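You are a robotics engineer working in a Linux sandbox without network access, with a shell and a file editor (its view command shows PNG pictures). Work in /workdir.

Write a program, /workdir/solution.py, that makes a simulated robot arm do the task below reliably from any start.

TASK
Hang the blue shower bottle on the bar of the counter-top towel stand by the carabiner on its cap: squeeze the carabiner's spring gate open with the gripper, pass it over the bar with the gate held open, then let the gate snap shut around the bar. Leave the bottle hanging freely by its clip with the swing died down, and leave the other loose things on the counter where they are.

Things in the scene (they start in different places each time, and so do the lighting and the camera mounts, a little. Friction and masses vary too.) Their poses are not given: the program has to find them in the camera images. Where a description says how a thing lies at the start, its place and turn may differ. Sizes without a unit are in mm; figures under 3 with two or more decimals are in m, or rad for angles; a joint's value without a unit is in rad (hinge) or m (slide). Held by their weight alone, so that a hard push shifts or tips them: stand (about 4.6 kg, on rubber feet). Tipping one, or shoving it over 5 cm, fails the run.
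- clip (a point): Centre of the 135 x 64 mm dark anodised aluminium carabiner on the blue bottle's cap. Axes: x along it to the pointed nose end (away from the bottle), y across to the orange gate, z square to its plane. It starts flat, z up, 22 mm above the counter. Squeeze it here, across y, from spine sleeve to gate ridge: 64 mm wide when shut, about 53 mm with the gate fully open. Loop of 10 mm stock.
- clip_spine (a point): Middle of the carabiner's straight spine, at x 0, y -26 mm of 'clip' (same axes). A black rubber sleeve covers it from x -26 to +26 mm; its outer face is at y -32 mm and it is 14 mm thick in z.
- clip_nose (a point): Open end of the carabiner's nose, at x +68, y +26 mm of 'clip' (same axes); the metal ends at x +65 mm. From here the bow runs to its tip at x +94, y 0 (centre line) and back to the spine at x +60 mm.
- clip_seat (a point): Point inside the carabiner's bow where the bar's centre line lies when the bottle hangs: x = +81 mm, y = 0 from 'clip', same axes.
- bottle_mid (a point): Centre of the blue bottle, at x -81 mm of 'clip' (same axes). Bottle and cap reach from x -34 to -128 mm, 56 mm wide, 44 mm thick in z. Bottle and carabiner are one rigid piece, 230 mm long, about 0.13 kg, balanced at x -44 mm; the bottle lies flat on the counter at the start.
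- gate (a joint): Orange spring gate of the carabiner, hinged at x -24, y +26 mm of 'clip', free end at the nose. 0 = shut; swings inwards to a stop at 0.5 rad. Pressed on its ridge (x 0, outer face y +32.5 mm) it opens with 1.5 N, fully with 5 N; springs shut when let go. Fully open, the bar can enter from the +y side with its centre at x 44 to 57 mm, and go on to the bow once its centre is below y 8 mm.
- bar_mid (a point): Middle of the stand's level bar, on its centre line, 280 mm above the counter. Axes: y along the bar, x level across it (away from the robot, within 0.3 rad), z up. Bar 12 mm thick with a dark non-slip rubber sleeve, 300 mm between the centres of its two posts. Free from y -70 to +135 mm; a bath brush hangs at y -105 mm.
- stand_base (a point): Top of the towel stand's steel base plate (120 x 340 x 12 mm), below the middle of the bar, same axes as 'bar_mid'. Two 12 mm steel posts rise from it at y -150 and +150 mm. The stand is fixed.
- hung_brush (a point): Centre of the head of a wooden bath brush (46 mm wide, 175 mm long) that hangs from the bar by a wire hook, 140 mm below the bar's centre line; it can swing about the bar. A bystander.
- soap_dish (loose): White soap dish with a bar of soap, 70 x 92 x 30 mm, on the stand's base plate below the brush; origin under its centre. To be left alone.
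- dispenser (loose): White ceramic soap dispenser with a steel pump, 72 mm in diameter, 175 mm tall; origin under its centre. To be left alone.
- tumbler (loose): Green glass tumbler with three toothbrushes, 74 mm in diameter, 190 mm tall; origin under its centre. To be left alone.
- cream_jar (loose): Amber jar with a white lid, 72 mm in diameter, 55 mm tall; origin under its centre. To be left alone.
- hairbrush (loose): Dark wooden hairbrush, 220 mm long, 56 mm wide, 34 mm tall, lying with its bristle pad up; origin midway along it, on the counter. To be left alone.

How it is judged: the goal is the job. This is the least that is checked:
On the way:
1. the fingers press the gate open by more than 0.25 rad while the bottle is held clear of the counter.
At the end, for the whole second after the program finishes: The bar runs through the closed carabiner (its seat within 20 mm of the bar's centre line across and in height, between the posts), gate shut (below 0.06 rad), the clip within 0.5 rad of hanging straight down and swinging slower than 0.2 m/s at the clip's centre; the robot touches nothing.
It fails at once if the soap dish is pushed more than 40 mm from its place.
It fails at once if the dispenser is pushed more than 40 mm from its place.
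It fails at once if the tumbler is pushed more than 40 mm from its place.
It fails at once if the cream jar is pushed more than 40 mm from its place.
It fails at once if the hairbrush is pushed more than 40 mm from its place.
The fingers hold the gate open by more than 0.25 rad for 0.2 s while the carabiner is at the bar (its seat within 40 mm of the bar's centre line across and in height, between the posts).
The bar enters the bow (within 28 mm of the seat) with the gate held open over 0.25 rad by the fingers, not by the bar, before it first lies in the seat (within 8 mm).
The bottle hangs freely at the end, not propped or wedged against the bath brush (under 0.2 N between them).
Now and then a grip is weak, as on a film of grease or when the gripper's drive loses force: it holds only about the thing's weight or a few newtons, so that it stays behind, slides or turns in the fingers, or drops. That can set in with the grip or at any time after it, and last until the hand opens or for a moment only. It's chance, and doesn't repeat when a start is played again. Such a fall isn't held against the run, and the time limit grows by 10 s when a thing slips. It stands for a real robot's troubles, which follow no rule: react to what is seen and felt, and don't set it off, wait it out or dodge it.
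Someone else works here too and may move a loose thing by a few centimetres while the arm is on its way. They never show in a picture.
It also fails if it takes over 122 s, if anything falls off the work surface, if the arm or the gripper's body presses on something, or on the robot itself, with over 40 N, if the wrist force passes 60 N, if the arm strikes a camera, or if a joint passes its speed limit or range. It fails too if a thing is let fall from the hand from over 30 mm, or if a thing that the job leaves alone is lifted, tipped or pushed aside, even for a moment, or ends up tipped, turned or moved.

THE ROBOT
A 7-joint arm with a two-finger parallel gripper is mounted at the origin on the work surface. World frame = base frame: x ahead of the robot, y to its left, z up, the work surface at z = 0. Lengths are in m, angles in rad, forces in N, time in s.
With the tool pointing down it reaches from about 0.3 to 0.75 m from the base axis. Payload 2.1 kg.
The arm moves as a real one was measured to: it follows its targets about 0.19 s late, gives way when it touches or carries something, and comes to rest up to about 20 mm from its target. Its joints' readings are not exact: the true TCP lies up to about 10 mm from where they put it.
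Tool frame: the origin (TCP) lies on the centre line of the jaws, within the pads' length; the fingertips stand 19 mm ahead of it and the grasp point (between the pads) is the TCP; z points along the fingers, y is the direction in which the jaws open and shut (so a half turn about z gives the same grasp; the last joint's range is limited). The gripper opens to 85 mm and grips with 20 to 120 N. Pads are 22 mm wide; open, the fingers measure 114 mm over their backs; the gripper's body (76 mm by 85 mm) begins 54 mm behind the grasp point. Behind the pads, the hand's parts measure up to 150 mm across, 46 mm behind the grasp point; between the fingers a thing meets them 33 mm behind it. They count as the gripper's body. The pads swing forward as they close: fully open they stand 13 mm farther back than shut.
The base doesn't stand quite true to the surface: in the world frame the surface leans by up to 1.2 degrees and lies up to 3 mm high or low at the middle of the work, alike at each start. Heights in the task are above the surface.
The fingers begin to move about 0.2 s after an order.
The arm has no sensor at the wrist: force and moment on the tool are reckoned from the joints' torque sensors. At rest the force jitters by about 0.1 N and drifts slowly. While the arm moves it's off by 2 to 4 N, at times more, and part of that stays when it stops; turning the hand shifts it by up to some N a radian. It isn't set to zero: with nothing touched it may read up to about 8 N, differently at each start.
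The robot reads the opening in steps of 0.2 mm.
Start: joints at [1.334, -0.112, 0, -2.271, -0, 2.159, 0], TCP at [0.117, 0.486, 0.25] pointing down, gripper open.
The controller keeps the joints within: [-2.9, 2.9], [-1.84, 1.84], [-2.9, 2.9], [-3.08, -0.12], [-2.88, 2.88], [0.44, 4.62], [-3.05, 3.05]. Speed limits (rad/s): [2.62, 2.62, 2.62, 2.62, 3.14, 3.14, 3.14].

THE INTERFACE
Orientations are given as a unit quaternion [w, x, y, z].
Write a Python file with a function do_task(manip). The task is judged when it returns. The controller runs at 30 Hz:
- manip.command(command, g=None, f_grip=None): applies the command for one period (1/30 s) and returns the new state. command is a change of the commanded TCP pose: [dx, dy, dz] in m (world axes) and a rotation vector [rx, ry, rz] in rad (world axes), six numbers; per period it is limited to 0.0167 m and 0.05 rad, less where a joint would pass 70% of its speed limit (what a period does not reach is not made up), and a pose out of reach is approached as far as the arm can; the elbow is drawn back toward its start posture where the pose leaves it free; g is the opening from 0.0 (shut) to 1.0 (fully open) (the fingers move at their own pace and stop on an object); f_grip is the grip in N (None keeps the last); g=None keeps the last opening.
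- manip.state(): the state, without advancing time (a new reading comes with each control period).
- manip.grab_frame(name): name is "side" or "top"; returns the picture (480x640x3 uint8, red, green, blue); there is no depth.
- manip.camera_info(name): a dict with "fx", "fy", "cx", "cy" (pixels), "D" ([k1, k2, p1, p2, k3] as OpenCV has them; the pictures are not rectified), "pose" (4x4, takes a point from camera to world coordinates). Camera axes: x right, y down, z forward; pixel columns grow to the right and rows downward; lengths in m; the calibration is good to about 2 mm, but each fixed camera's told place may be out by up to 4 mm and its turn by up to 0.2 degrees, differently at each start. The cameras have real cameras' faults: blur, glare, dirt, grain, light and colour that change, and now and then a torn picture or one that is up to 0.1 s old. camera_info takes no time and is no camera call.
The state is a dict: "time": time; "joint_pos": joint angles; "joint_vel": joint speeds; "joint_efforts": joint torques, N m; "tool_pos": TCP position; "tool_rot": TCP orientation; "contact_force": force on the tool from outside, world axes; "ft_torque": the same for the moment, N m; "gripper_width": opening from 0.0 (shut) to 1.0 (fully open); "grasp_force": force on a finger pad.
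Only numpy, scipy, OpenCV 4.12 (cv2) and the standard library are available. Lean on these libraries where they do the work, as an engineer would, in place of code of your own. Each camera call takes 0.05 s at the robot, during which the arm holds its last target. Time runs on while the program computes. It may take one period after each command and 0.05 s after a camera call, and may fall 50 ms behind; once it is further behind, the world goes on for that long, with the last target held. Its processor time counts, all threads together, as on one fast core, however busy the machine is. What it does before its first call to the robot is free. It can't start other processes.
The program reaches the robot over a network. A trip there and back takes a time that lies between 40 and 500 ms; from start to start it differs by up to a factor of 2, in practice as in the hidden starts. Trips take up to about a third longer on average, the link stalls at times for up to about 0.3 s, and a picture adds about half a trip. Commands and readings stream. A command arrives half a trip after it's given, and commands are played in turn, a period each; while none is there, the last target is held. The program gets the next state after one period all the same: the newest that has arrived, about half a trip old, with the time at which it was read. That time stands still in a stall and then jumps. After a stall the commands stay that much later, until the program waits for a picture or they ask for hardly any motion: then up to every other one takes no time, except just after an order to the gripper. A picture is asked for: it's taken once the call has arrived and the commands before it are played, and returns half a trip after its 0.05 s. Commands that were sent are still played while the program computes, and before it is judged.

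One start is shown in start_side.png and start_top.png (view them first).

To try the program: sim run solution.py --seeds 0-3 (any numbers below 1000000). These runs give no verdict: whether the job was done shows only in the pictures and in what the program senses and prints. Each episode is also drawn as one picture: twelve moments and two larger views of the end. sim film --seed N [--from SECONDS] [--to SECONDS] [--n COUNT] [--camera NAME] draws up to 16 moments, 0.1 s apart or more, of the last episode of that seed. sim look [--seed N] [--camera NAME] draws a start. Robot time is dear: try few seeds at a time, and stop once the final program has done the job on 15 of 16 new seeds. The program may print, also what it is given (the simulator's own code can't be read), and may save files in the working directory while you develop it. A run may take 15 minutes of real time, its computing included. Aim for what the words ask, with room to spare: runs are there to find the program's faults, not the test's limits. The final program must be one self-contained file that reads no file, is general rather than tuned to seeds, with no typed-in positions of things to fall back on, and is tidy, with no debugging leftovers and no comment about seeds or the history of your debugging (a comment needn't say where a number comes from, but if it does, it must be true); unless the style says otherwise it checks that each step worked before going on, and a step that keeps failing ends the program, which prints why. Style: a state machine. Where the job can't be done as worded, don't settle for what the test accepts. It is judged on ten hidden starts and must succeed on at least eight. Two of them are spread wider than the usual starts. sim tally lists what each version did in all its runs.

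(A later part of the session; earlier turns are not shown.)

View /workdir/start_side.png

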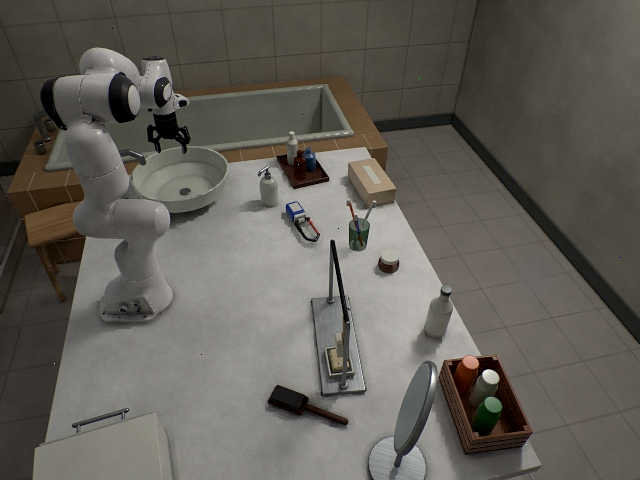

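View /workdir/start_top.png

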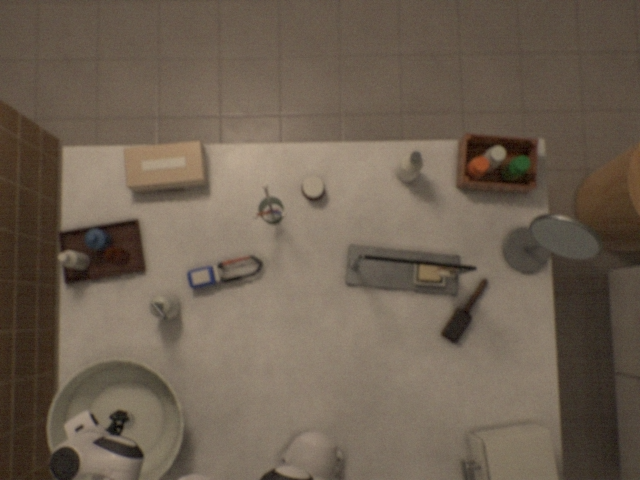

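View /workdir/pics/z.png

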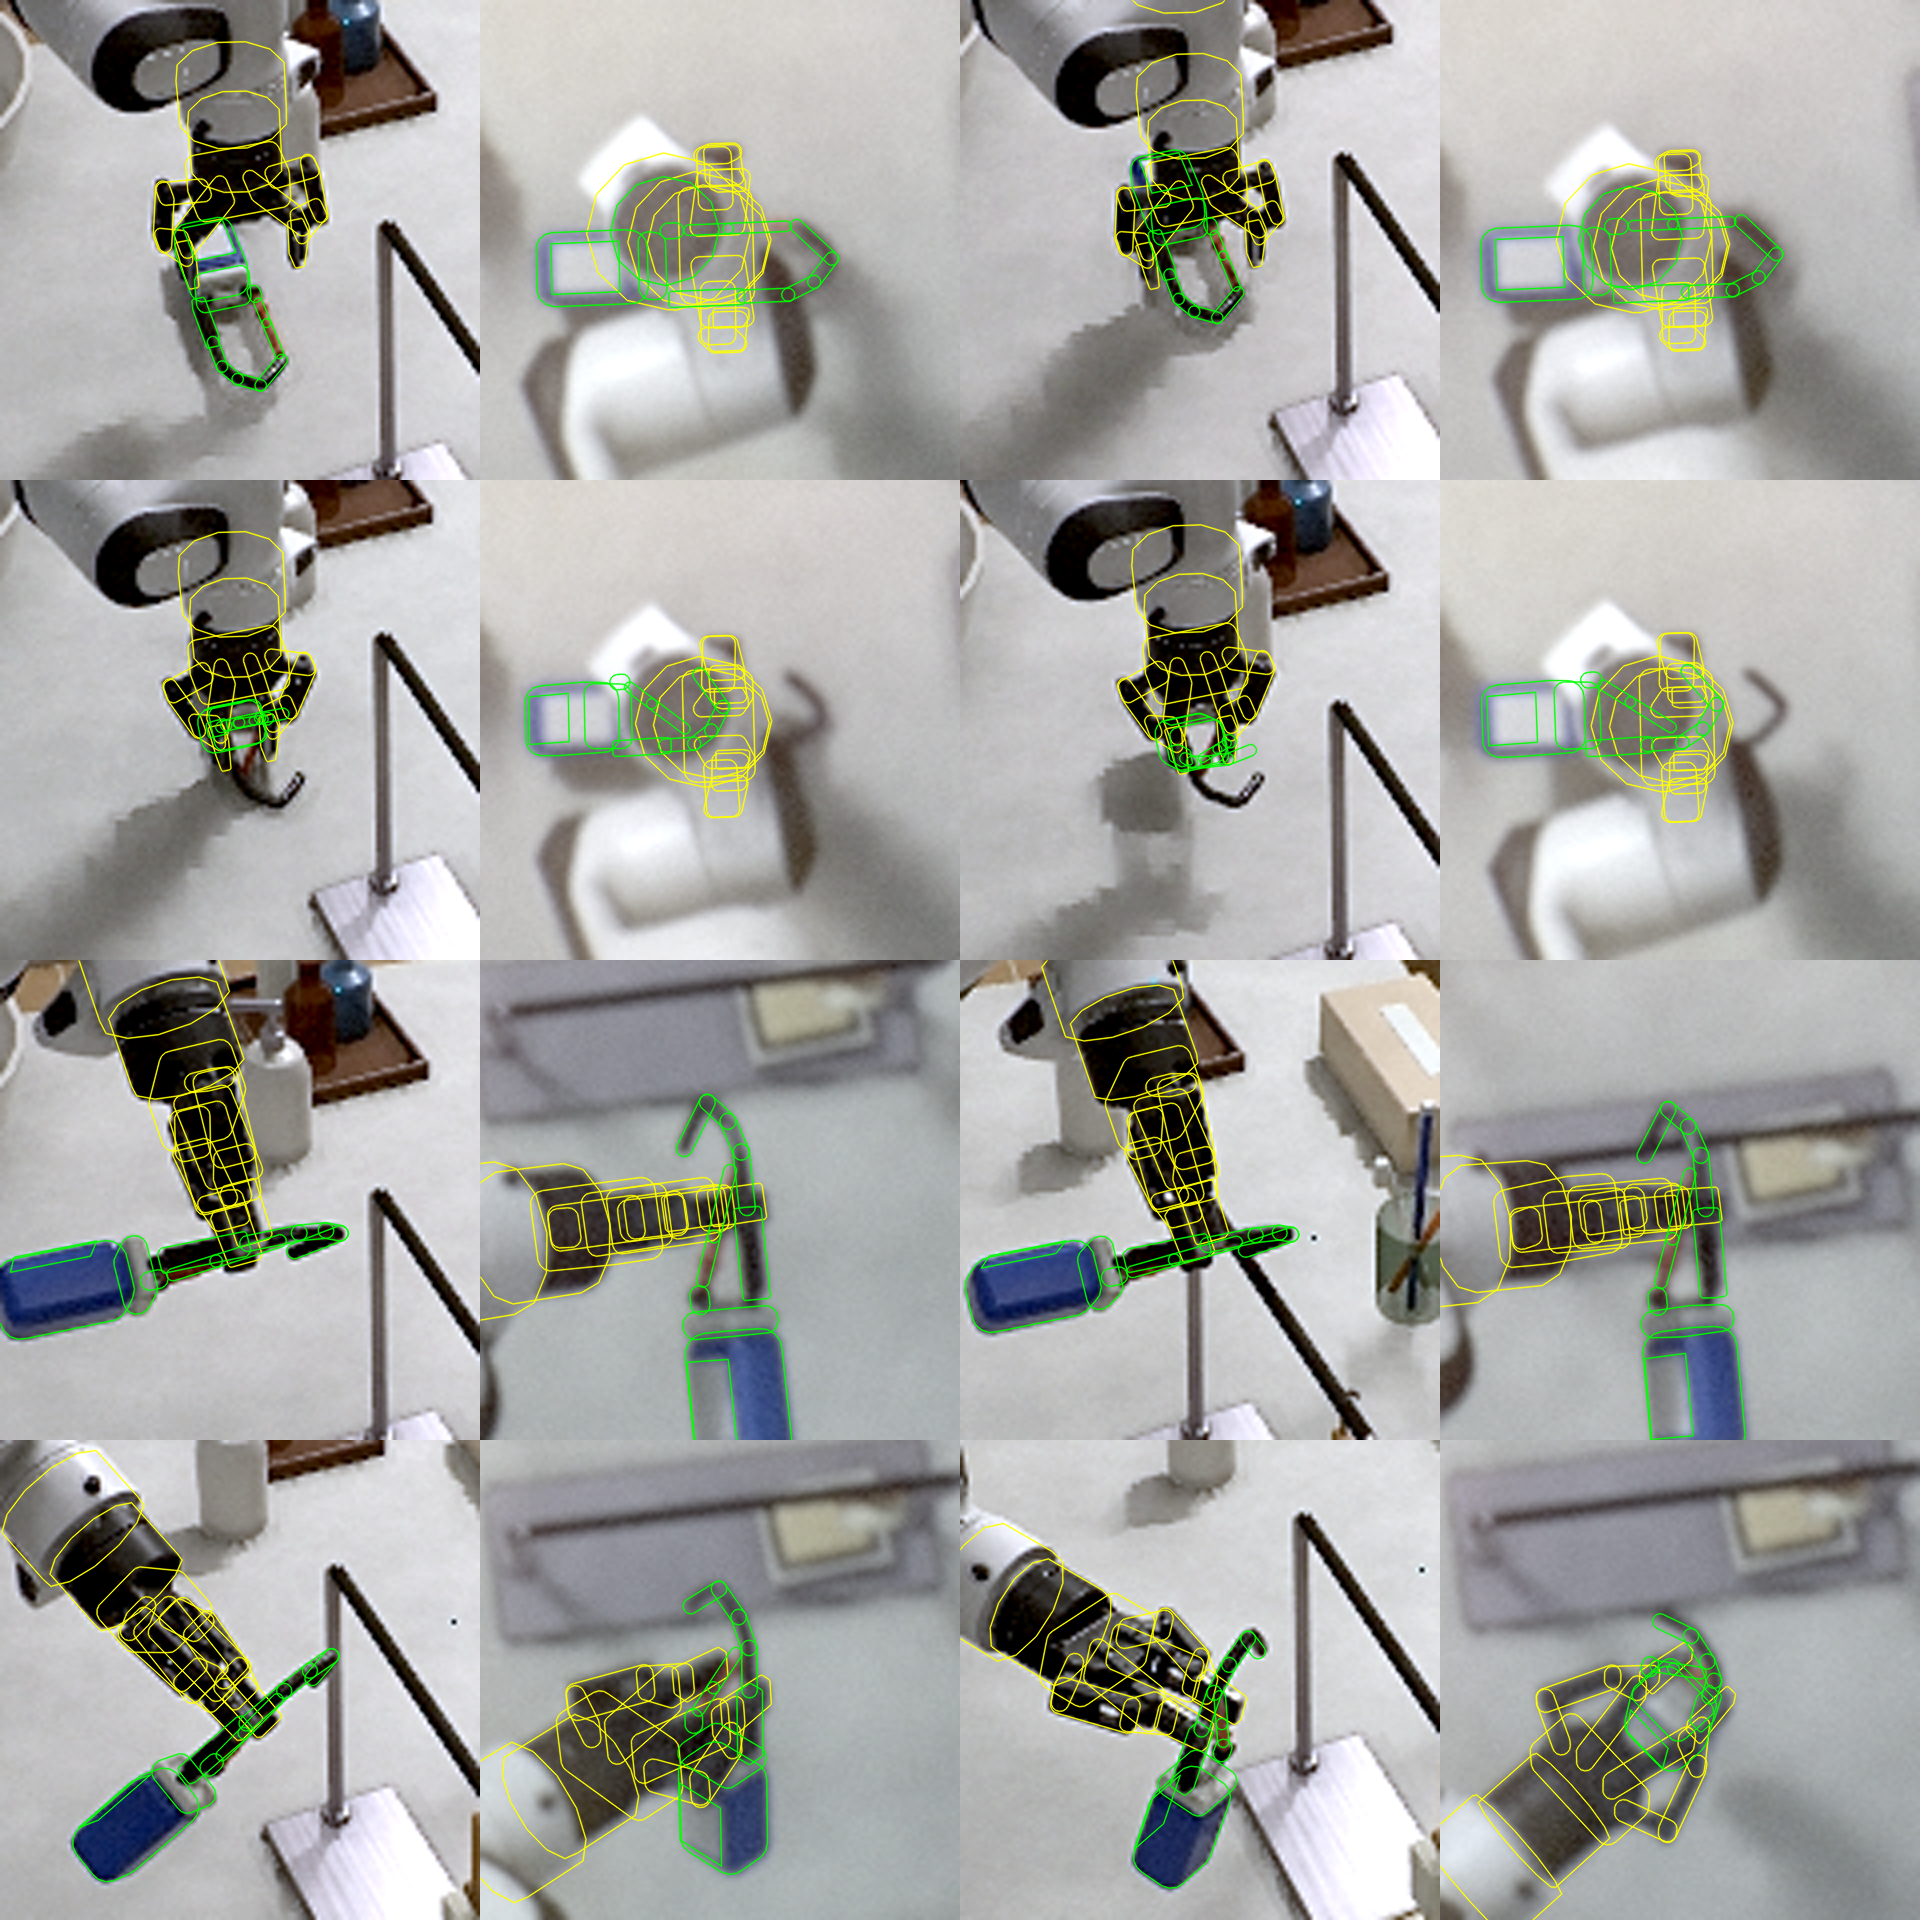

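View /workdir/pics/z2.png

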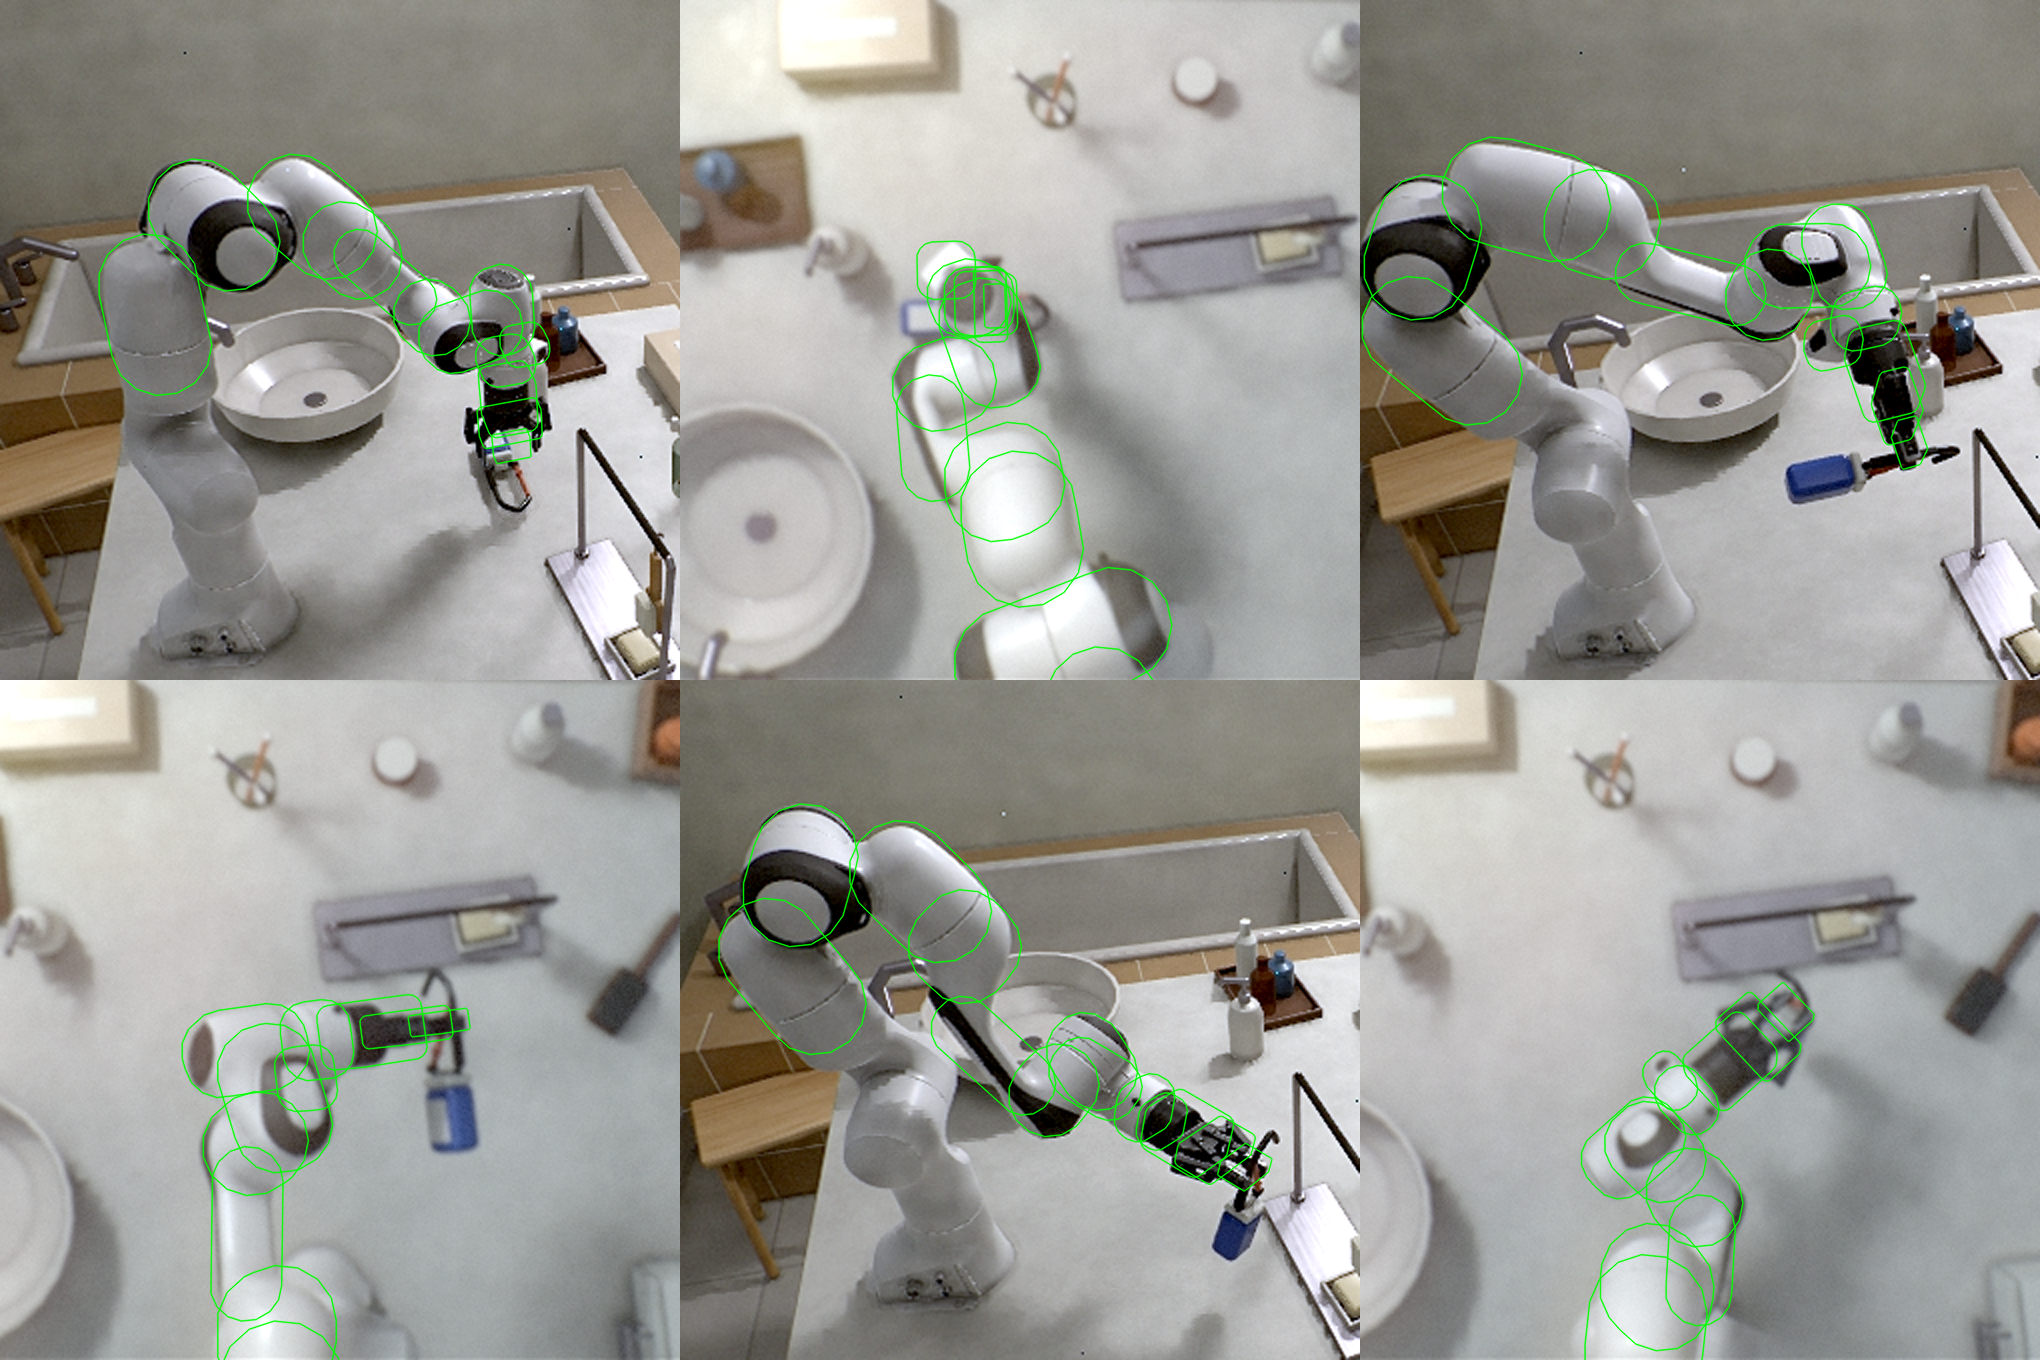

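```bash
cd /workdir; export OMP_NUM_THREADS=1 OPENBLAS_NUM_THREADS=1; python3 - <<'E'
s=open("solution.py").read()
s=s.replace("def bottle_parts(gate=0.0, label=True):","def bottle_parts(gate=0.0):")
s=s.replace('''    return parts + [("label", *box((-115, -64), (-19, 19), (22, 22)))] * label''','''    return parts + [("label", *box((-115, -64), (-19, 19), (z, z))) for z in (-22, 22)]''')
s=s.replace('"""Far parts first; the label is drawn right after the body, and only when it faces the camera."""','"""Far parts first; a label is drawn right after the body, and only when it faces the camera."""')
s=s.replace('''    green = sum(at(view, soft(-view.image[..., ORANGE] - view.image[..., BLUE], 3), 0, 0, .04).clip(-.1, .1)
                for view in views)
''','''    green = np.minimum(*(at(view, soft(np.minimum(-view.image[..., ORANGE], .15) - view.image[..., BLUE].clip(0), 3), 0, 0, .04)
                         - at(view, soft(-view.image[..., ORANGE].clip(-.05, .05), 15), 0, 0, .04) for view in views))
''')
s=s.replace("round_thing + 12 * green","round_thing + 30 * green")
s+='''

# ---------------------------------------------------------------- moving

class Trouble(Exception):
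    """A step did not work."""


class Bumped(Trouble):
    pass


class Slipped(Trouble):
    pass


class Arm:
    """Streams tool poses, given in the cameras' frame, and makes up for the arm's friction."""

    def __init__(self, manip):
        self.manip, self.state = manip, manip.state()
        self.sent = self.goal = link_frames(HOME)[0, TOOL]
        self.history = deque([self.sent] * 2 * RATE, 2 * RATE)
        self.forces = deque([self.state["contact_force"]] * 5, 5)
        self.trips = []
        self.shift = np.zeros(3)      # where the hand is seen, less where its joints put it
        self.bias = np.zeros(6)       # what is added to the goal so that the hand gets there
        self.rest_force = np.zeros(3)

    @property
    def reading(self):
        rot = Rotation.from_quat(self.state["tool_rot"], scalar_first=True)
        return pose(rot.as_matrix(), self.state["tool_pos"])

    @property
    def tool(self):
        return pose(pos=self.shift) @ self.reading

    @property
    def width(self):
        return self.state["gripper_width"] * OPEN

    @property
    def push(self):
        return np.mean(self.forces, 0) - self.rest_force

    @property
    def lag(self):
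        """Periods from giving a command to reading its effect."""
        return int(RATE * (min(np.median(self.trips), .8) + .22))

    def solids(self):
        frames = link_frames(self.state["joint_pos"])[0]
        return [("arm", apply(frames[link], points) + self.shift, radius) for link, points, radius in ARM_SOLIDS]

    def take_shift(self, shift):
        """Adopts a new measure of the hand's shift without moving."""
        self.goal = pose(pos=shift - self.shift) @ self.goal
        self.shift = shift

    def zero_force(self):
        self.rest_force = np.mean(self.forces, 0)

    def picture(self, camera):
        before = self.manip.state()["time"]
        frame = self.manip.grab_frame(camera.name)
        self.state = self.manip.state()
        self.trips.append(max(self.state["time"] - before - .05, 0) / 1.5)
        self.history.extend([self.sent] * RATE)
        return View(camera, frame)

    def step(self, goal, trim=False, opening=None, grip_force=None):
        """One period towards the goal.  With trim, the bias follows the arm's error of late."""
        self.goal = goal
        target = nudged(pose(pos=-self.shift) @ goal, self.bias)
        change = pose_error(target, self.sent)
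        change /= max(1, norm(change[:3]) / .016, norm(change[3:]) / .048)
        self.sent = nudged(self.sent, change)
        self.history.append(self.sent)
        before, self.state = self.state["time"], self.manip.command(change, opening, grip_force)
        if self.state["time"] == before:
            return
        self.forces.append(self.state["contact_force"])
        if trim:
            played = np.array(self.history)[-self.lag - 9:-self.lag + 1]
            errors = pose_error(played, self.reading) - self.bias
            error = errors[norm(errors * [1, 1, 1, .1, .1, .1], axis=1).argmin()]
            push = self.push
            if norm(push) > 4.5:
                error[:3] += push * (max(0, -error[:3] @ push) / norm(push) ** 2 + .0002)
            self.bias += .1 * error

    def hold(self, seconds, **options):
        for _ in range(int(seconds * RATE)):
            self.step(self.goal, **options)

    def glide(self, poses, speed, spin=.5, trim=False, check=lambda: None):
        """Moves smoothly through the poses; check may raise Trouble at any period."""
        poses = np.array([self.goal, *poses])
        legs = pose_error(poses[1:], poses[:-1])
        spans = np.maximum(norm(legs[:, :3], axis=1) / speed, norm(legs[:, 3:], axis=1) / spin)
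        times = np.r_[0, np.cumsum(spans * RATE + 1e-6)]
        ramp = int(np.clip(60 * speed, 7, 15)) | 1
        ticks = np.arange(-ramp // 2, times[-1] + ramp // 2 + 1).clip(0, times[-1])
        rots = Slerp(times, Rotation.from_matrix(poses[:, :3, :3]))(ticks).as_matrix()
        places = np.c_[tuple(np.interp(ticks, times, axis) for axis in poses[:, :3, 3].T)]
        rots, places = (uniform_filter1d(x, ramp, 0, mode="nearest") for x in (rots, places))
        for rot, place in zip(Rotation.from_matrix(rots).as_matrix(), places):
            self.step(pose(rot, place), trim)
            check()

    def settle(self, tolerance=.002, patience=2.0, check=lambda: None):
        """Waits for the hand to come to rest at the goal; returns how far off it stays."""
        for tick in range(self.lag + int(patience * RATE)):
            self.step(self.goal, trim=tick >= self.lag // 2)
            check()
            error = pose_error(self.goal, self.tool)
            distance = norm(error * [1, 1, 1, .08, .08, .08])
            speed = norm(jacobian(link_frames(self.state["joint_pos"]))[0, :3] @ self.state["joint_vel"])
            if tick >= self.lag and distance < tolerance and speed < .006:
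                break
        return distance

    def stand_still(self):
        """Waits out the commands under way, so that picture and reading show the same pose."""
        self.hold(self.lag / RATE + .15)

    def move_fingers(self, opening, grip_force=None):
        self.hold(self.lag / RATE + .6, opening=opening, grip_force=grip_force)


# ---------------------------------------------------------------- the job

HOVER = .11
GRIP_FORCE = 60
GATE_HELD_OPEN = (.045, .0565)
MAX_FAILURES = 4


class Job:
    """The state machine: each state is a method that returns the next state, or None when done."""

    def __init__(self, manip):
        self.cameras = [Camera(name, manip.camera_info(name)) for name in ("side", "top")]
        self.arm = Arm(manip)
        self.failures = Counter()
        self.stand = self.obstacles = self.uprights = self.clip = None
        self.tilt = self.turned = self.grip = self.hanging = self.picked_at = None

    def run(self):
        state = self.survey
        while state:
            try:
                state = state()
            except Trouble as trouble:
                name = state.__name__
                self.failures[name] += 1
                print(f"{self.arm.state['time']:.1f} s, {name}: {trouble}")
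                if self.failures[name] >= MAX_FAILURES:
                    print(f"Giving up: {name} keeps failing.")
                    return
                state = self.RECOVERY[name].__get__(self)

    def look(self):
        return [self.arm.picture(camera) for camera in self.cameras]

    def stand_parts(self):
        return placed(self.stand, STAND[2:] + BRUSH)

    def face_down(self):
        return self.clip[2, 2] < 0

    def grasp_pose(self):
        return self.clip @ inv(nominal_grip(self.tilt, self.turned, self.face_down(), OPEN))

    def tool_at(self, bar, lowered=0.0):
        return self.hanging.clip(self.stand, bar, lowered) @ inv(self.grip)

    def check_force(self, limit=14):
        if norm(self.arm.push) > limit:
            raise Bumped(f"the hand met {norm(self.arm.push):.0f} N")

    def gate_open(self):
        return GATE_HELD_OPEN[0] < self.arm.width < GATE_HELD_OPEN[1]

    def check_grip(self):
        if not self.gate_open():
            raise Slipped(f"the fingers are {self.arm.width * 1000:.0f} mm apart")
        self.check_force()

    def travel(self, goal, width, grips=(None,), check=None):
        self.arm.zero_force()
        path = plan_transit(self.arm.goal, goal, self.obstacles, width, grips)
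        self.arm.glide(path, .3, 1.1, check=check or (lambda: self.check_force(25)))

    def measure_grip(self):
        """Looks at the held bottle; returns how far it has moved in the fingers."""
        views, arm = self.look(), self.arm
        shift, grip, score = fit_held(views, arm.tool, arm.width, self.grip, self.stand_parts() + arm.solids()[:-2])
        if score < .45:
            raise Trouble("the bottle is not seen in the hand")
        moved = pose_error(inv(self.grip) @ grip, np.eye(4))
        arm.take_shift(arm.shift + shift)
        self.grip = grip
        return moved

    def bar_in_clip(self):
        """Where the bar crosses the clip's plane, in mm."""
        bar = inv(self.arm.tool @ self.grip) @ self.stand @ pose(pos=(0, 0, BAR_HEIGHT))
        return 1000 * (bar[:2, 3] - bar[:2, 1] * bar[2, 3] / bar[2, 1])

    # States

    def survey(self):
        views = side, top = self.look()
        self.stand = spot_stand(top)
        if self.stand is None:
            raise Trouble("the stand is not seen")
        clip, _ = spot_bottle(top, self.stand_parts())
        self.clip, seen = fit_bottle([top], clip, self.stand_parts())
        if seen < .6:
            raise Trouble("the bottle is not seen")
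        align_side_camera(side, self.clip, self.stand_parts())
        self.stand, seen = fit_stand(views, self.stand)
        if seen < .4:
            raise Trouble("the stand is not seen clearly")
        bottle = placed(self.clip, bottle_parts())
        self.uprights = find_uprights(views, self.stand_parts() + bottle)
        self.obstacles = Obstacles(self.stand, self.uprights)
        for view in views:
            view.camera.backdrop = np.where(view.camera.mask(bottle, grow=4)[..., None],
                                            cv2.blur(view.image, (61, 61)), view.image)
        return self.approach

    def approach(self):
        room, self.tilt, self.turned = plan_grasp(self.clip, self.stand, self.obstacles)
        if room < 0:
            raise Trouble("there is no room to take the bottle and hang it")
        self.travel(raised(self.grasp_pose(), HOVER), OPEN)
        self.arm.stand_still()
        return self.sight

    def sight(self):
        """Finds the bottle afresh from just above it, and the hand with it."""
        views, arm = self.look(), self.arm
        hidden = self.stand_parts() + arm.solids() + placed(arm.tool, hand_parts(arm.width))
        clip, _ = spot_bottle_near(views, self.clip, hidden)
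        clip, seen = fit_bottle(views, clip, hidden)
        if seen < .5:
            raise Trouble("the bottle is no longer where it lay")
        self.clip = clip
        shift, _ = fit_hand(views, arm.tool, arm.width, self.stand_parts() + placed(clip, bottle_parts()))
        arm.take_shift(arm.shift + shift)
        return self.grasp

    def grasp(self):
        arm, goal = self.arm, self.grasp_pose()
        arm.zero_force()
        arm.glide([raised(goal, .07), raised(goal, .035)], .1, trim=True, check=self.check_force)
        arm.settle(.003, 1.5, self.check_force)
        arm.glide([goal], .05, trim=True, check=self.check_force)
        if arm.settle(check=self.check_force) > .008:
            raise Trouble("the fingers did not get down to the carabiner")
        arm.move_fingers(0.0, GRIP_FORCE)
        self.check_grip()
        self.picked_at = goal
        self.grip = nominal_grip(self.tilt, self.turned, self.face_down())
        return self.carry

    def carry(self):
        self.hanging, room, *_ = plan_hanging(self.stand, self.obstacles, self.grip, self.face_down())
        self.travel(self.tool_at(STAGE), SQUEEZED, (self.grip,), self.check_grip)
        self.arm.settle(.005, .5, self.check_grip)
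        self.arm.stand_still()
        return self.aim

    def aim(self):
        moved = self.measure_grip()
        return self.thread

    def thread(self):
        arm = self.arm
        arm.zero_force()
        arm.glide([self.tool_at(STAGE), self.tool_at(ENTRY)], .06, trim=True, check=self.check_grip)
        arm.settle(check=self.check_grip)
        arm.zero_force()
        arm.glide([self.tool_at(bar) for bar in (MOUTH, THROAT, BOW)], .025, trim=True, check=self.check_grip)
        arm.settle(.003, .6, self.check_grip)
        arm.stand_still()
        return self.confirm

    def confirm(self):
        self.measure_grip()
        x, y = self.bar_in_clip()
        if not (55 < x < 86 and abs(y) < 18):
            raise Trouble(f"the bar is at ({x:.0f}, {y:.0f}) mm, not in the bow")
        return self.lower

    def lower(self):
        arm = self.arm
        arm.glide([self.tool_at(BOW, s) for s in np.linspace(0, 1, 12)], .025, .25, True, self.check_force)
        arm.glide([self.tool_at(SEAT, 1)], .015, trim=True, check=self.check_force)
        arm.settle(.002, 1, self.check_force)
        return self.release

    def release(self):
        arm = self.arm
        arm.move_fingers(1.0)
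        arm.zero_force()
        arm.glide([backed_off(arm.goal)], .04, trim=True, check=self.check_force)
        arm.stand_still()
        return self.watch

    def watch(self):
        for i in range(5):
            self.look()
            self.arm.hold(.1 * i)

    def stop(self):
        return None

    RECOVERY = dict.fromkeys("survey approach sight grasp carry aim thread confirm lower release watch".split(), stop)


def do_task(manip):
    Job(manip).run()
'''
open("solution.py","w").write(s)
E
python3 t_survey.py | sed 's/\[.*\] \[/[/' | awk 'NR%2'
cat > t_plan.py <<'E'
from dev import *
R=pickle.load(open("logs/scenes.pkl","rb"))
for fd in (0,1):
  for i,(S,B,U) in R.items():
    if fd: B=B@FACE_DOWN
    O=Obstacles(S,U); t=time.process_time()
    room,tilt,tu=plan_grasp(B,S,O); t1=time.process_time()
    G=nominal_grip(tilt,tu,fd); h,r,m,q=plan_hanging(S,O,G,fd); t2=time.process_time()
    p=plan_transit(B@inv(G),h.clip(S,STAGE)@inv(G),O,SQUEEZED,(G,)); t3=time.process_time()
    print(i,f"room {room:.2f} tilt {tilt} {tu}",h,f"{r:.2f}",q,"top",round(max(T[2,3] for T in p),2),f"{t1-t:.2f} {t2-t1:.2f} {t3-t2:.2f}")
E
python3 t_plan.py
```

```text
0 0.54 0.90 0.89 0.78 [ 0.496  0.468  0.744 -0.128] 1.09
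1 0.60 0.92 0.87 0.74 [0.492 0.488 0.492 0.488] 0.83
2 0.57 0.87 0.81 0.76 [0.524 0.464 0.516 0.428] 0.7
3 0.49 0.81 0.64 0.76 [0.536 0.424 0.536 0.424] 0.81
4 0.47 0.82 0.65 0.78 [0.524 0.476 0.524 0.476] 0.74
5 0.58 0.93 0.78 0.70 [0.472 0.52  0.472 0.516] 0.72
6 0.57 0.88 0.81 0.76 [0.528 0.46  0.528 0.46 ] 0.76
7 0.54 0.89 0.82 0.75 [0.464 0.472 0.404 0.524 0.76  0.164 0.456 0.436] 0.79
8 0.50 0.83 0.87 0.85 [ 0.592  0.376  0.8   -0.14 ] 0.72
9 0.53 0.83 0.83 0.82 [0.532 0.472 0.532 0.46 ] 0.77
10 0.59 0.94 0.86 0.75 [ 0.508  0.428  0.76  -0.12 ] 0.8
11 0.50 0.93 0.82 0.81 [0.344 0.396 0.748 0.488] 0.71
12 0.59 0.92 0.84 0.75 [0.376 0.572 0.376 0.576] 0.64
13 0.55 0.91 0.76 0.64 [0.492 0.412 0.492 0.396] 0.87
14 0.52 0.91 0.86 0.83 [0.488 0.416 0.784 0.156] 0.68
15 0.57 0.90 0.82 0.85 [ 0.48   0.38   0.604 -0.552  0.424  0.196  0.816 -0.128] 0.71
16 0.60 0.88 0.88 0.74 [0.504 0.452 0.504 0.452] 0.76
17 0.57 0.92 0.77 0.79 [ 0.52   0.436  0.744 -0.06 ] 0.72
0 room -0.24 tilt 0 False Hanging(place=-0.02, twist=0.2, swing=0.15, face_down=0) -0.24 [-0.634 -0.837 -0.064 -2.969 -1.674  2.727  0.458] top 0.4 0.58 0.05 0.03
1 room 0.84 tilt 0 False Hanging(place=0.01, twist=0.8, swing=0.15, face_down=0) 0.84 [ 0.654  0.124 -0.095 -1.927 -0.62   1.539  0.961] top 0.36 0.12 0.05 0.01
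2 room 0.84 tilt 0 False Hanging(place=-0.02, twist=0.8, swing=0.15, face_down=0) 0.84 [ 0.705  0.063 -0.048 -2.001 -0.607  1.528  1.008] top 0.42 0.12 0.05 0.02
3 room 1.09 tilt 0.2 False Hanging(place=0.01, twist=0.65, swing=0.3, face_down=0) 1.09 [-0.472 -0.492  0.224 -2.704 -1.336  2.556  0.651] top 0.38 0.24 0.06 0.01
4 room 1.06 tilt 0.2 False Hanging(place=-0.02, twist=0.8, swing=0.3, face_down=0) 1.06 [ 0.823  0.104 -0.09  -1.988 -0.731  1.603  1.077] top 0.31 0.60 0.05 0.01
5 room 1.07 tilt 0.2 False Hanging(place=-0.02, twist=0.65, swing=0.3, face_down=0) 1.07 [ 0.986  0.073 -0.065 -2.052 -0.737  1.432  1.14 ] top 0.36 0.24 0.05 0.01
6 room 0.61 tilt 0 False Hanging(place=-0.02, twist=0.5, swing=0.3, face_down=0) 0.61 [-0.509 -0.667  0.338 -2.83  -1.158  2.266  0.583] top 0.39 0.59 0.05 0.01
7 room 0.81 tilt 0 False Hanging(place=-0.02, twist=0.65, swing=0.15, face_down=0) 0.83 [-0.173 -0.643  0.345 -2.745 -0.8    1.933  0.617] top 0.37 0.12 0.06 0.01
8 room 1.09 tilt 0.2 False Hanging(place=0.01, twist=0.65, swing=0.3, face_down=0) 1.09 [ 1.116 -0.012  0.011 -2.166 -0.82   1.539  1.077] top 0.31 0.24 0.05 0.01
9 room 0.61 tilt 0 True Hanging(place=-0.02, twist=0.5, swing=0.3, face_down=0) 0.61 [-0.206 -0.754  0.361 -2.884 -1.047  2.183 -2.58 ] top 0.46 0.36 0.06 0.03
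10 room 0.83 tilt 0 False Hanging(place=-0.02, twist=0.65, swing=0.15, face_down=0) 0.83 [ 0.63  -0.02   0.017 -2.14  -0.707  1.464  1.007] top 0.36 0.12 0.05 0.01
11 room 0.67 tilt 0 False Hanging(place=-0.02, twist=0.65, swing=0.45, face_down=0) 0.67 [ 1.054  0.209 -0.128 -1.825 -0.471  1.225  1.203] top 0.42 0.58 0.05 0.02
12 room 0.98 tilt 0.2 False Hanging(place=-0.02, twist=0.8, swing=0.45, face_down=0) 0.98 [ 0.927  0.109 -0.091 -1.977 -0.697  1.559  1.123] top 0.36 0.57 0.06 0.01
13 room 0.94 tilt 0.2 False Hanging(place=-0.02, twist=0.5, swing=0.3, face_down=0) 0.94 [-0.657 -0.65   0.148 -2.851 -1.565  2.507  0.754] top 0.39 0.23 0.06 0.01
14 room 1.09 tilt 0.2 False Hanging(place=0.01, twist=0.65, swing=0.3, face_down=0) 1.09 [-0.383 -0.291  0.098 -2.531 -1.529  2.657  0.675] top 0.5 0.23 0.06 0.03
15 room -0.47 tilt 0 False Hanging(place=-0.02, twist=0.35, swing=0.15, face_down=0) -0.47 [ 0.842  0.129 -0.109 -2.    -0.677  1.264  1.088] top 0.42 0.62 0.06 0.02
16 room 0.99 tilt 0.2 False Hanging(place=0.01, twist=0.65, swing=0.3, face_down=0) 1.09 [-0.198 -0.192  0.158 -2.419 -1.252  2.225  0.762] top 0.32 0.24 0.05 0.01
17 room 0.83 tilt 0 False Hanging(place=-0.02, twist=0.65, swing=0.15, face_down=0) 0.83 [ 0.357 -0.251  0.213 -2.418 -0.867  1.766  0.798] top 0.31 0.12 0.06 0.01
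0 room -0.62 tilt 0 True Hanging(place=-0.02, twist=0.35, swing=0.15, face_down=1) -0.62 [-0.38  -0.52   0.157 -3.105 -1.958  2.265 -1.915] top 0.45 0.59 0.05 0.03
1 room 1.00 tilt 0.35 False Hanging(place=0.01, twist=0.8, swing=0.45, face_down=1) 1.00 [ 0.957  0.32  -0.252 -1.981 -0.815  1.82   1.223] top 0.42 0.60 0.06 0.02
2 room 0.95 tilt 0.35 False Hanging(place=-0.02, twist=0.8, swing=0.45, face_down=1) 0.95 [ 1.03   0.276 -0.219 -2.037 -0.81   1.794  1.272] top 0.42 0.55 0.05 0.02
3 room 0.81 tilt 0.35 False Hanging(place=0.01, twist=0.65, swing=0.45, face_down=1) 0.81 [-0.075 -0.276  0.07  -2.787 -1.767  2.393  1.261] top 0.39 0.60 0.05 0.01
4 room 0.97 tilt 0.35 False Hanging(place=-0.02, twist=0.8, swing=0.45, face_down=1) 0.97 [ 1.103  0.416 -0.298 -1.848 -0.737  1.766  1.207] top 0.36 0.59 0.06 0.01
5 room 1.00 tilt 0.35 False Hanging(place=-0.02, twist=0.8, swing=0.45, face_down=1) 1.00 [ 1.181  0.281 -0.214 -2.021 -0.754  1.736  1.305] top 0.36 0.54 0.05 0.01
6 room 0.57 tilt 0.2 False Hanging(place=-0.02, twist=0.5, swing=0.3, face_down=1) 0.57 [-0.154 -0.382  0.197 -2.937 -1.559  2.184  1.193] top 0.51 0.58 0.05 0.03
7 room -0.05 tilt 0.2 False Hanging(place=-0.02, twist=0.5, swing=0.3, face_down=1) 0.57 [ 0.308 -0.199  0.162 -2.761 -1.12   1.839  1.251] top 0.42 0.60 0.06 0.02
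8 room 1.00 tilt 0.35 False Hanging(place=0.01, twist=0.8, swing=0.45, face_down=1) 1.00 [ 1.346  0.189 -0.157 -2.15  -0.858  1.827  1.286] top 0.36 0.58 0.05 0.01
9 room 0.48 tilt 0.2 False Hanging(place=0.01, twist=0.5, swing=0.45, face_down=1) 0.48 [ 0.256 -0.412  0.26  -2.961 -1.304  2.059  1.185] top 0.49 0.47 0.05 0.03
10 room 1.00 tilt 0.35 False Hanging(place=0.01, twist=0.8, swing=0.45, face_down=1) 1.00 [ 0.935  0.147 -0.123 -2.206 -0.869  1.822  1.305] top 0.36 0.61 0.05 0.01
11 room 0.06 tilt 0.2 False Hanging(place=-0.02, twist=0.8, swing=0.45, face_down=1) 0.06 [ 1.206  0.393 -0.216 -1.811 -0.509  1.552  1.301] top 0.42 0.59 0.06 0.02
12 room 0.58 tilt 0.2 False Hanging(place=-0.02, twist=0.8, swing=0.45, face_down=1) 0.58 [ 1.138  0.485 -0.279 -1.7   -0.57   1.634  1.155] top 0.42 0.60 0.05 0.02
13 room 0.57 tilt 0.2 False Hanging(place=-0.02, twist=0.5, swing=0.3, face_down=1) 0.57 [-0.348 -0.311  0.145 -2.871 -1.682  2.225  1.207] top 0.51 0.59 0.05 0.03
14 room 0.85 tilt 0.35 False Hanging(place=0.01, twist=0.65, swing=0.45, face_down=1) 0.85 [-0.07  -0.151 -0.021 -2.649 -2.013  2.526  1.301] top 0.52 0.52 0.05 0.03
15 room -0.55 tilt 0 False Hanging(place=-0.02, twist=0.65, swing=0.15, face_down=1) -0.55 [ 0.942  0.358 -0.21  -1.913 -0.546  1.524  1.157] top 0.42 0.60 0.06 0.02
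16 room 0.98 tilt 0.35 False Hanging(place=0.01, twist=0.8, swing=0.45, face_down=1) 1.00 [ 0.034 -0.053  0.032 -2.489 -1.448  2.381  1.136] top 0.3 0.54 0.05 0.01
17 room 1.00 tilt 0.35 False Hanging(place=0.01, twist=0.8, swing=0.45, face_down=1) 1.00 [ 0.668 -0.13   0.104 -2.56  -1.106  2.07   1.239] top 0.3 0.47 0.06 0.01
```

```bash
cd /workdir; export OMP_NUM_THREADS=1 OPENBLAS_NUM_THREADS=1; cat > t_up.py <<'E'
from dev import *
from scipy.optimize import minimize
R=pickle.load(open("logs/scenes.pkl","rb"))
DI={0:(.496,.462),1:(.492,.486),2:(.516,.436),3:(.534,.424),4:(.524,.472),5:(.472,.505),6:(.528,.46),7:(.458,.455),8:(.592,.376),9:(.532,.468),10:(.508,.432),11:(.344,.398),12:(.376,.57),13:(.492,.416),14:(.488,.415),15:(.478,.37),16:(.504,.45),17:(.52,.428)}
TU={0:(.79,.108),1:(.76,.068),2:(.768,.088),3:(.764,.112),4:(.76,.092),5:(.764,.068),6:(.742,.138),7:(.76,.162),8:(.78,.14),9:(.8,.06),10:(.796,.02),11:(.774,.144),12:(.792,.068),13:(.756,.088),14:(.784,.164),15:(.744,.068),16:(.752,.09),17:(.78,.12)}
xs, ys = np.arange(.2, .84, .004), np.arange(-.6, .7, .004)
def cues(views,hidden):
    side,top=views
    def at(view, image, *offset):
        return view.on_plane(np.ascontiguousarray(image), COUNTER @ pose(pos=offset), xs, ys)
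    def soft(image, sigma): return cv2.GaussianBlur(image, (0, 0), sigma)
    def outline(view, *curves):
        gu, gv = (cv2.Sobel(soft(view.image[..., LIGHT], .8), -1, *d) / 8 for d in ((1, 0), (0, 1)))
        field = cv2.merge([gu ** 2 - gv ** 2, 2 * gu * gv]) / (gu ** 2 + gv ** 2 + .006 ** 2)[..., None]
        field[view.camera.mask(hidden, grow=2)] = 0
        for curve in curves:
            du, dv = np.diff(view.camera.project(curve + (xs.mean(), ys.mean(), 0)), axis=0).T
            yield np.mean([at(view, field, *point) @ np.float32([np.cos(angle), np.sin(angle)])
                           for point, angle in zip((curve[1:] + curve[:-1]) / 2, 2 * np.arctan2(du, -dv))], 0)
    def arc(start, end, count, z):
        angles = np.linspace(start, end, count)
        return np.c_[.034 * np.cos(angles), .034 * np.sin(angles), np.full(count, z)]
    flanks = [np.linspace((x, 0, .015), (x, 0, .1), 7) for x in (-.035, .035)]
    l,r,b=outline(side, *flanks, arc(-2.9, -.25, 7, .004)); t1,t2=outline(top, arc(0, 2 * np.pi, 17, .02),arc(0, 2 * np.pi, 17, .09))
    light = [view.image[..., LIGHT] for view in views]
    C=dict(flanks=(l+r)/2,foot=b,ring=t1,ring2=t2)
    C["pump"] = (at(top, -detail(light[1], 5), 0, 0, .145) / .06).clip(-1, 1)
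    C["neck"] = ((at(side, light[0], 0, -.03, .1) - at(side, soft(light[0], 1), 0, 0, .14)) / .2).clip(-1, 1)
    C["tint"] = sum(at(view, soft(np.abs(detail(view.image[..., :2],20)).sum(2), 3), 0, 0, .07) for view in views)*5
    busy = np.abs(detail(soft(light[0], .8), 2)) * ~side.camera.mask(hidden, grow=3)
    C["busy"] = at(side, soft(busy, 2), 0, -.03, .05)*30
    C["pumpbusy"] = (at(side, soft(busy, 2), 0, 0, .155)*30).clip(0,1)
    C["topbusy"] = (at(top, soft(np.abs(detail(light[1],3))* ~top.camera.mask(hidden, grow=3), 3), 0, 0, .13)*50).clip(0,1)
    C["dark"] = at(top, soft(light[1], 25) - soft(light[1], 4), 0, 0, .07).clip(0)*5
    C["dark2"] = at(side, soft(light[0], 25) - soft(light[0], 3), 0, 0, .05).clip(0)*5
    for v in views:
        C["green"+v.camera.name]=(at(v,soft(-detail(v.image[...,ORANGE],20),3),0,0,.04)*10).clip(-1,1)
        C["blue"+v.camera.name]=(at(v,soft(detail(v.image[...,BLUE],20),3),0,0,.04)*10).clip(-1,1)
    return {k:soft(v,.8) for k,v in C.items()}
data=[]
for i in range(18):
    D=pickle.load(open(f"data/{i}.pkl","rb")); S,B,U=R[i]
    for k in (0,1):
        V=[View(Camera(c,D[c+"_info"]),D[c][k]) for c in("side","top")]; hid=placed(S,STAND[2:]+BRUSH); align_side_camera(V[0],B,hid)
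        C=cues(V,hid+placed(B,bottle_parts())); data.append((i,C))
pickle.dump(data,open("logs/cues.pkl","wb"))
X,Y=np.meshgrid(xs,ys)
def train(P,names,hold=()):
    A=[(np.stack([C[n] for n in names],-1)[::2,::2].reshape(-1,len(names)),np.hypot(X-P[i][0],Y-P[i][1])[::2,::2].ravel()) for i,C in data if i not in hold]
    def f(w):
        L=.02*w@w; g=.04*w
        for F,d in A:
            s=F@w.astype(np.float32); e=np.exp(s-s.max()).astype(float)+1e-30; pos=e*(d<.018); al=pos+e*(d>.04)
            L+=np.log(al.sum()/pos.sum()); g=g+al@F/al.sum()-pos@F/pos.sum()
        return L,g
    return minimize(f,np.zeros(len(names)),jac=True,method="L-BFGS-B",options=dict(maxiter=60)).x
def margins(P,names,w,only=range(18)):
    o=[]
    for i,C in data:
        if i in only:
            s=sum(a*C[n] for a,n in zip(w,names)); d=np.hypot(X-P[i][0],Y-P[i][1]); o.append(s[d<.025].max()-s[d>.05].max())
    return np.round(o,1)
names=list(data[0][1])
for P,sub in((DI,"flanks foot ring pump neck tint busy pumpbusy topbusy dark dark2".split()),(TU,"flanks foot ring topbusy dark dark2 greenside greentop blueside bluetop".split())):
  for nm in (names,sub):
    w=train(P,nm); print(dict(zip(nm,w.round(1)))); print(margins(P,nm,w))
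  for h in (range(0,9),range(9,18)): print(" held out",margins(P,sub,train(P,sub,h),h))
E
python3 t_up.py
```

```text
{'flanks': 5.8, 'foot': 5.2, 'ring': 2.6, 'ring2': 3.0, 'pump': 4.2, 'neck': 2.8, 'tint': -0.7, 'busy': -2.6, 'pumpbusy': 1.4, 'topbusy': 3.3, 'dark': -0.9, 'dark2': -0.6, 'greenside': 0.4, 'blueside': 1.3, 'greentop': 0.4, 'bluetop': -0.3}
[ 5.   5.5  7.3  7.3  6.6  6.8  6.6  6.3  8.8  8.7  6.1  5.8  9.3  8.9  4.1  4.3  4.9  4.8  7.9  7.8  6.3  6.   6.1  6.4  6.9  7.5  8.1  8.1  7.9  7.3  4.4  4.4 10.  10.2  4.   4.1]
{'flanks': 6.6, 'foot': 5.7, 'ring': 4.0, 'pump': 4.1, 'neck': 2.9, 'tint': -0.4, 'busy': -2.8, 'pumpbusy': 1.2, 'topbusy': 3.4, 'dark': -0.8, 'dark2': -1.1}
[5.4 5.8 7.9 7.8 7.6 7.8 5.5 5.2 7.6 7.3 5.  4.7 9.2 8.7 3.8 3.9 4.2 4.2 8.5 8.5 7.6 7.  5.2 5.5 6.2 6.3 8.4 8.4 8.5 8.6 4.5 4.7 8.8 8.7 4.  4.1]
 held out [3.6 3.9 6.8 6.7 6.5 6.8 4.7 4.5 6.3 5.8 3.9 3.6 7.4 6.8 3.2 3.3 2.8 2.7]
 held out [7.1 7.2 6.  5.8 5.3 5.4 6.3 6.9 7.1 7.1 8.7 8.3 6.  6.  8.8 8.8 0.3 0.5]
{'flanks': 4.3, 'foot': 6.7, 'ring': 4.6, 'ring2': -0.1, 'pump': -1.7, 'neck': 1.3, 'tint': -0.3, 'busy': 0.4, 'pumpbusy': 0.5, 'topbusy': -2.1, 'dark': -4.7, 'dark2': 3.6, 'greenside': 4.6, 'blueside': 0.9, 'greentop': -5.1, 'bluetop': 1.7}
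[ 8.   8.6  9.4  9.   4.1  4.2  8.3  9.4  6.2  5.5  5.4  5.2  8.2  8.5 -3.7 -3.9  5.2  5.7  3.7  4.5  3.8  3.6  5.2  5.5  6.2  6.1  6.5  6.4  8.1  8.3  6.4  6.2  2.7  3.3  7.2  6.7]
{'flanks': 4.4, 'foot': 7.2, 'ring': 3.6, 'topbusy': -1.8, 'dark': -5.3, 'dark2': 2.9, 'greenside': 3.9, 'greentop': -4.6, 'blueside': 0.5, 'bluetop': 1.5}
[ 9.8  9.8  9.7  9.3  3.8  3.9  7.5  8.   8.8  8.1  6.9  6.8  7.9  8.3 -4.2 -4.4  5.   5.5  5.1  5.8  5.5  5.4  6.2  6.1  8.   7.8  4.8  5.2  7.   7.1  6.5  6.   2.9  3.1  7.1  6.4]
 held out [  6.6   6.7   9.6   9.4   5.3   4.9   5.7   6.2   9.3  10.1   6.2   6.1   7.3   7.3 -11.4 -11.4   7.9   7.9]
 held out [ 4.1  4.4  3.9  3.6  5.9  4.4  5.3  5.   3.   3.2  3.5  3.9  3.5  3.3 -2.4 -2.7  4.4  4.3]
```

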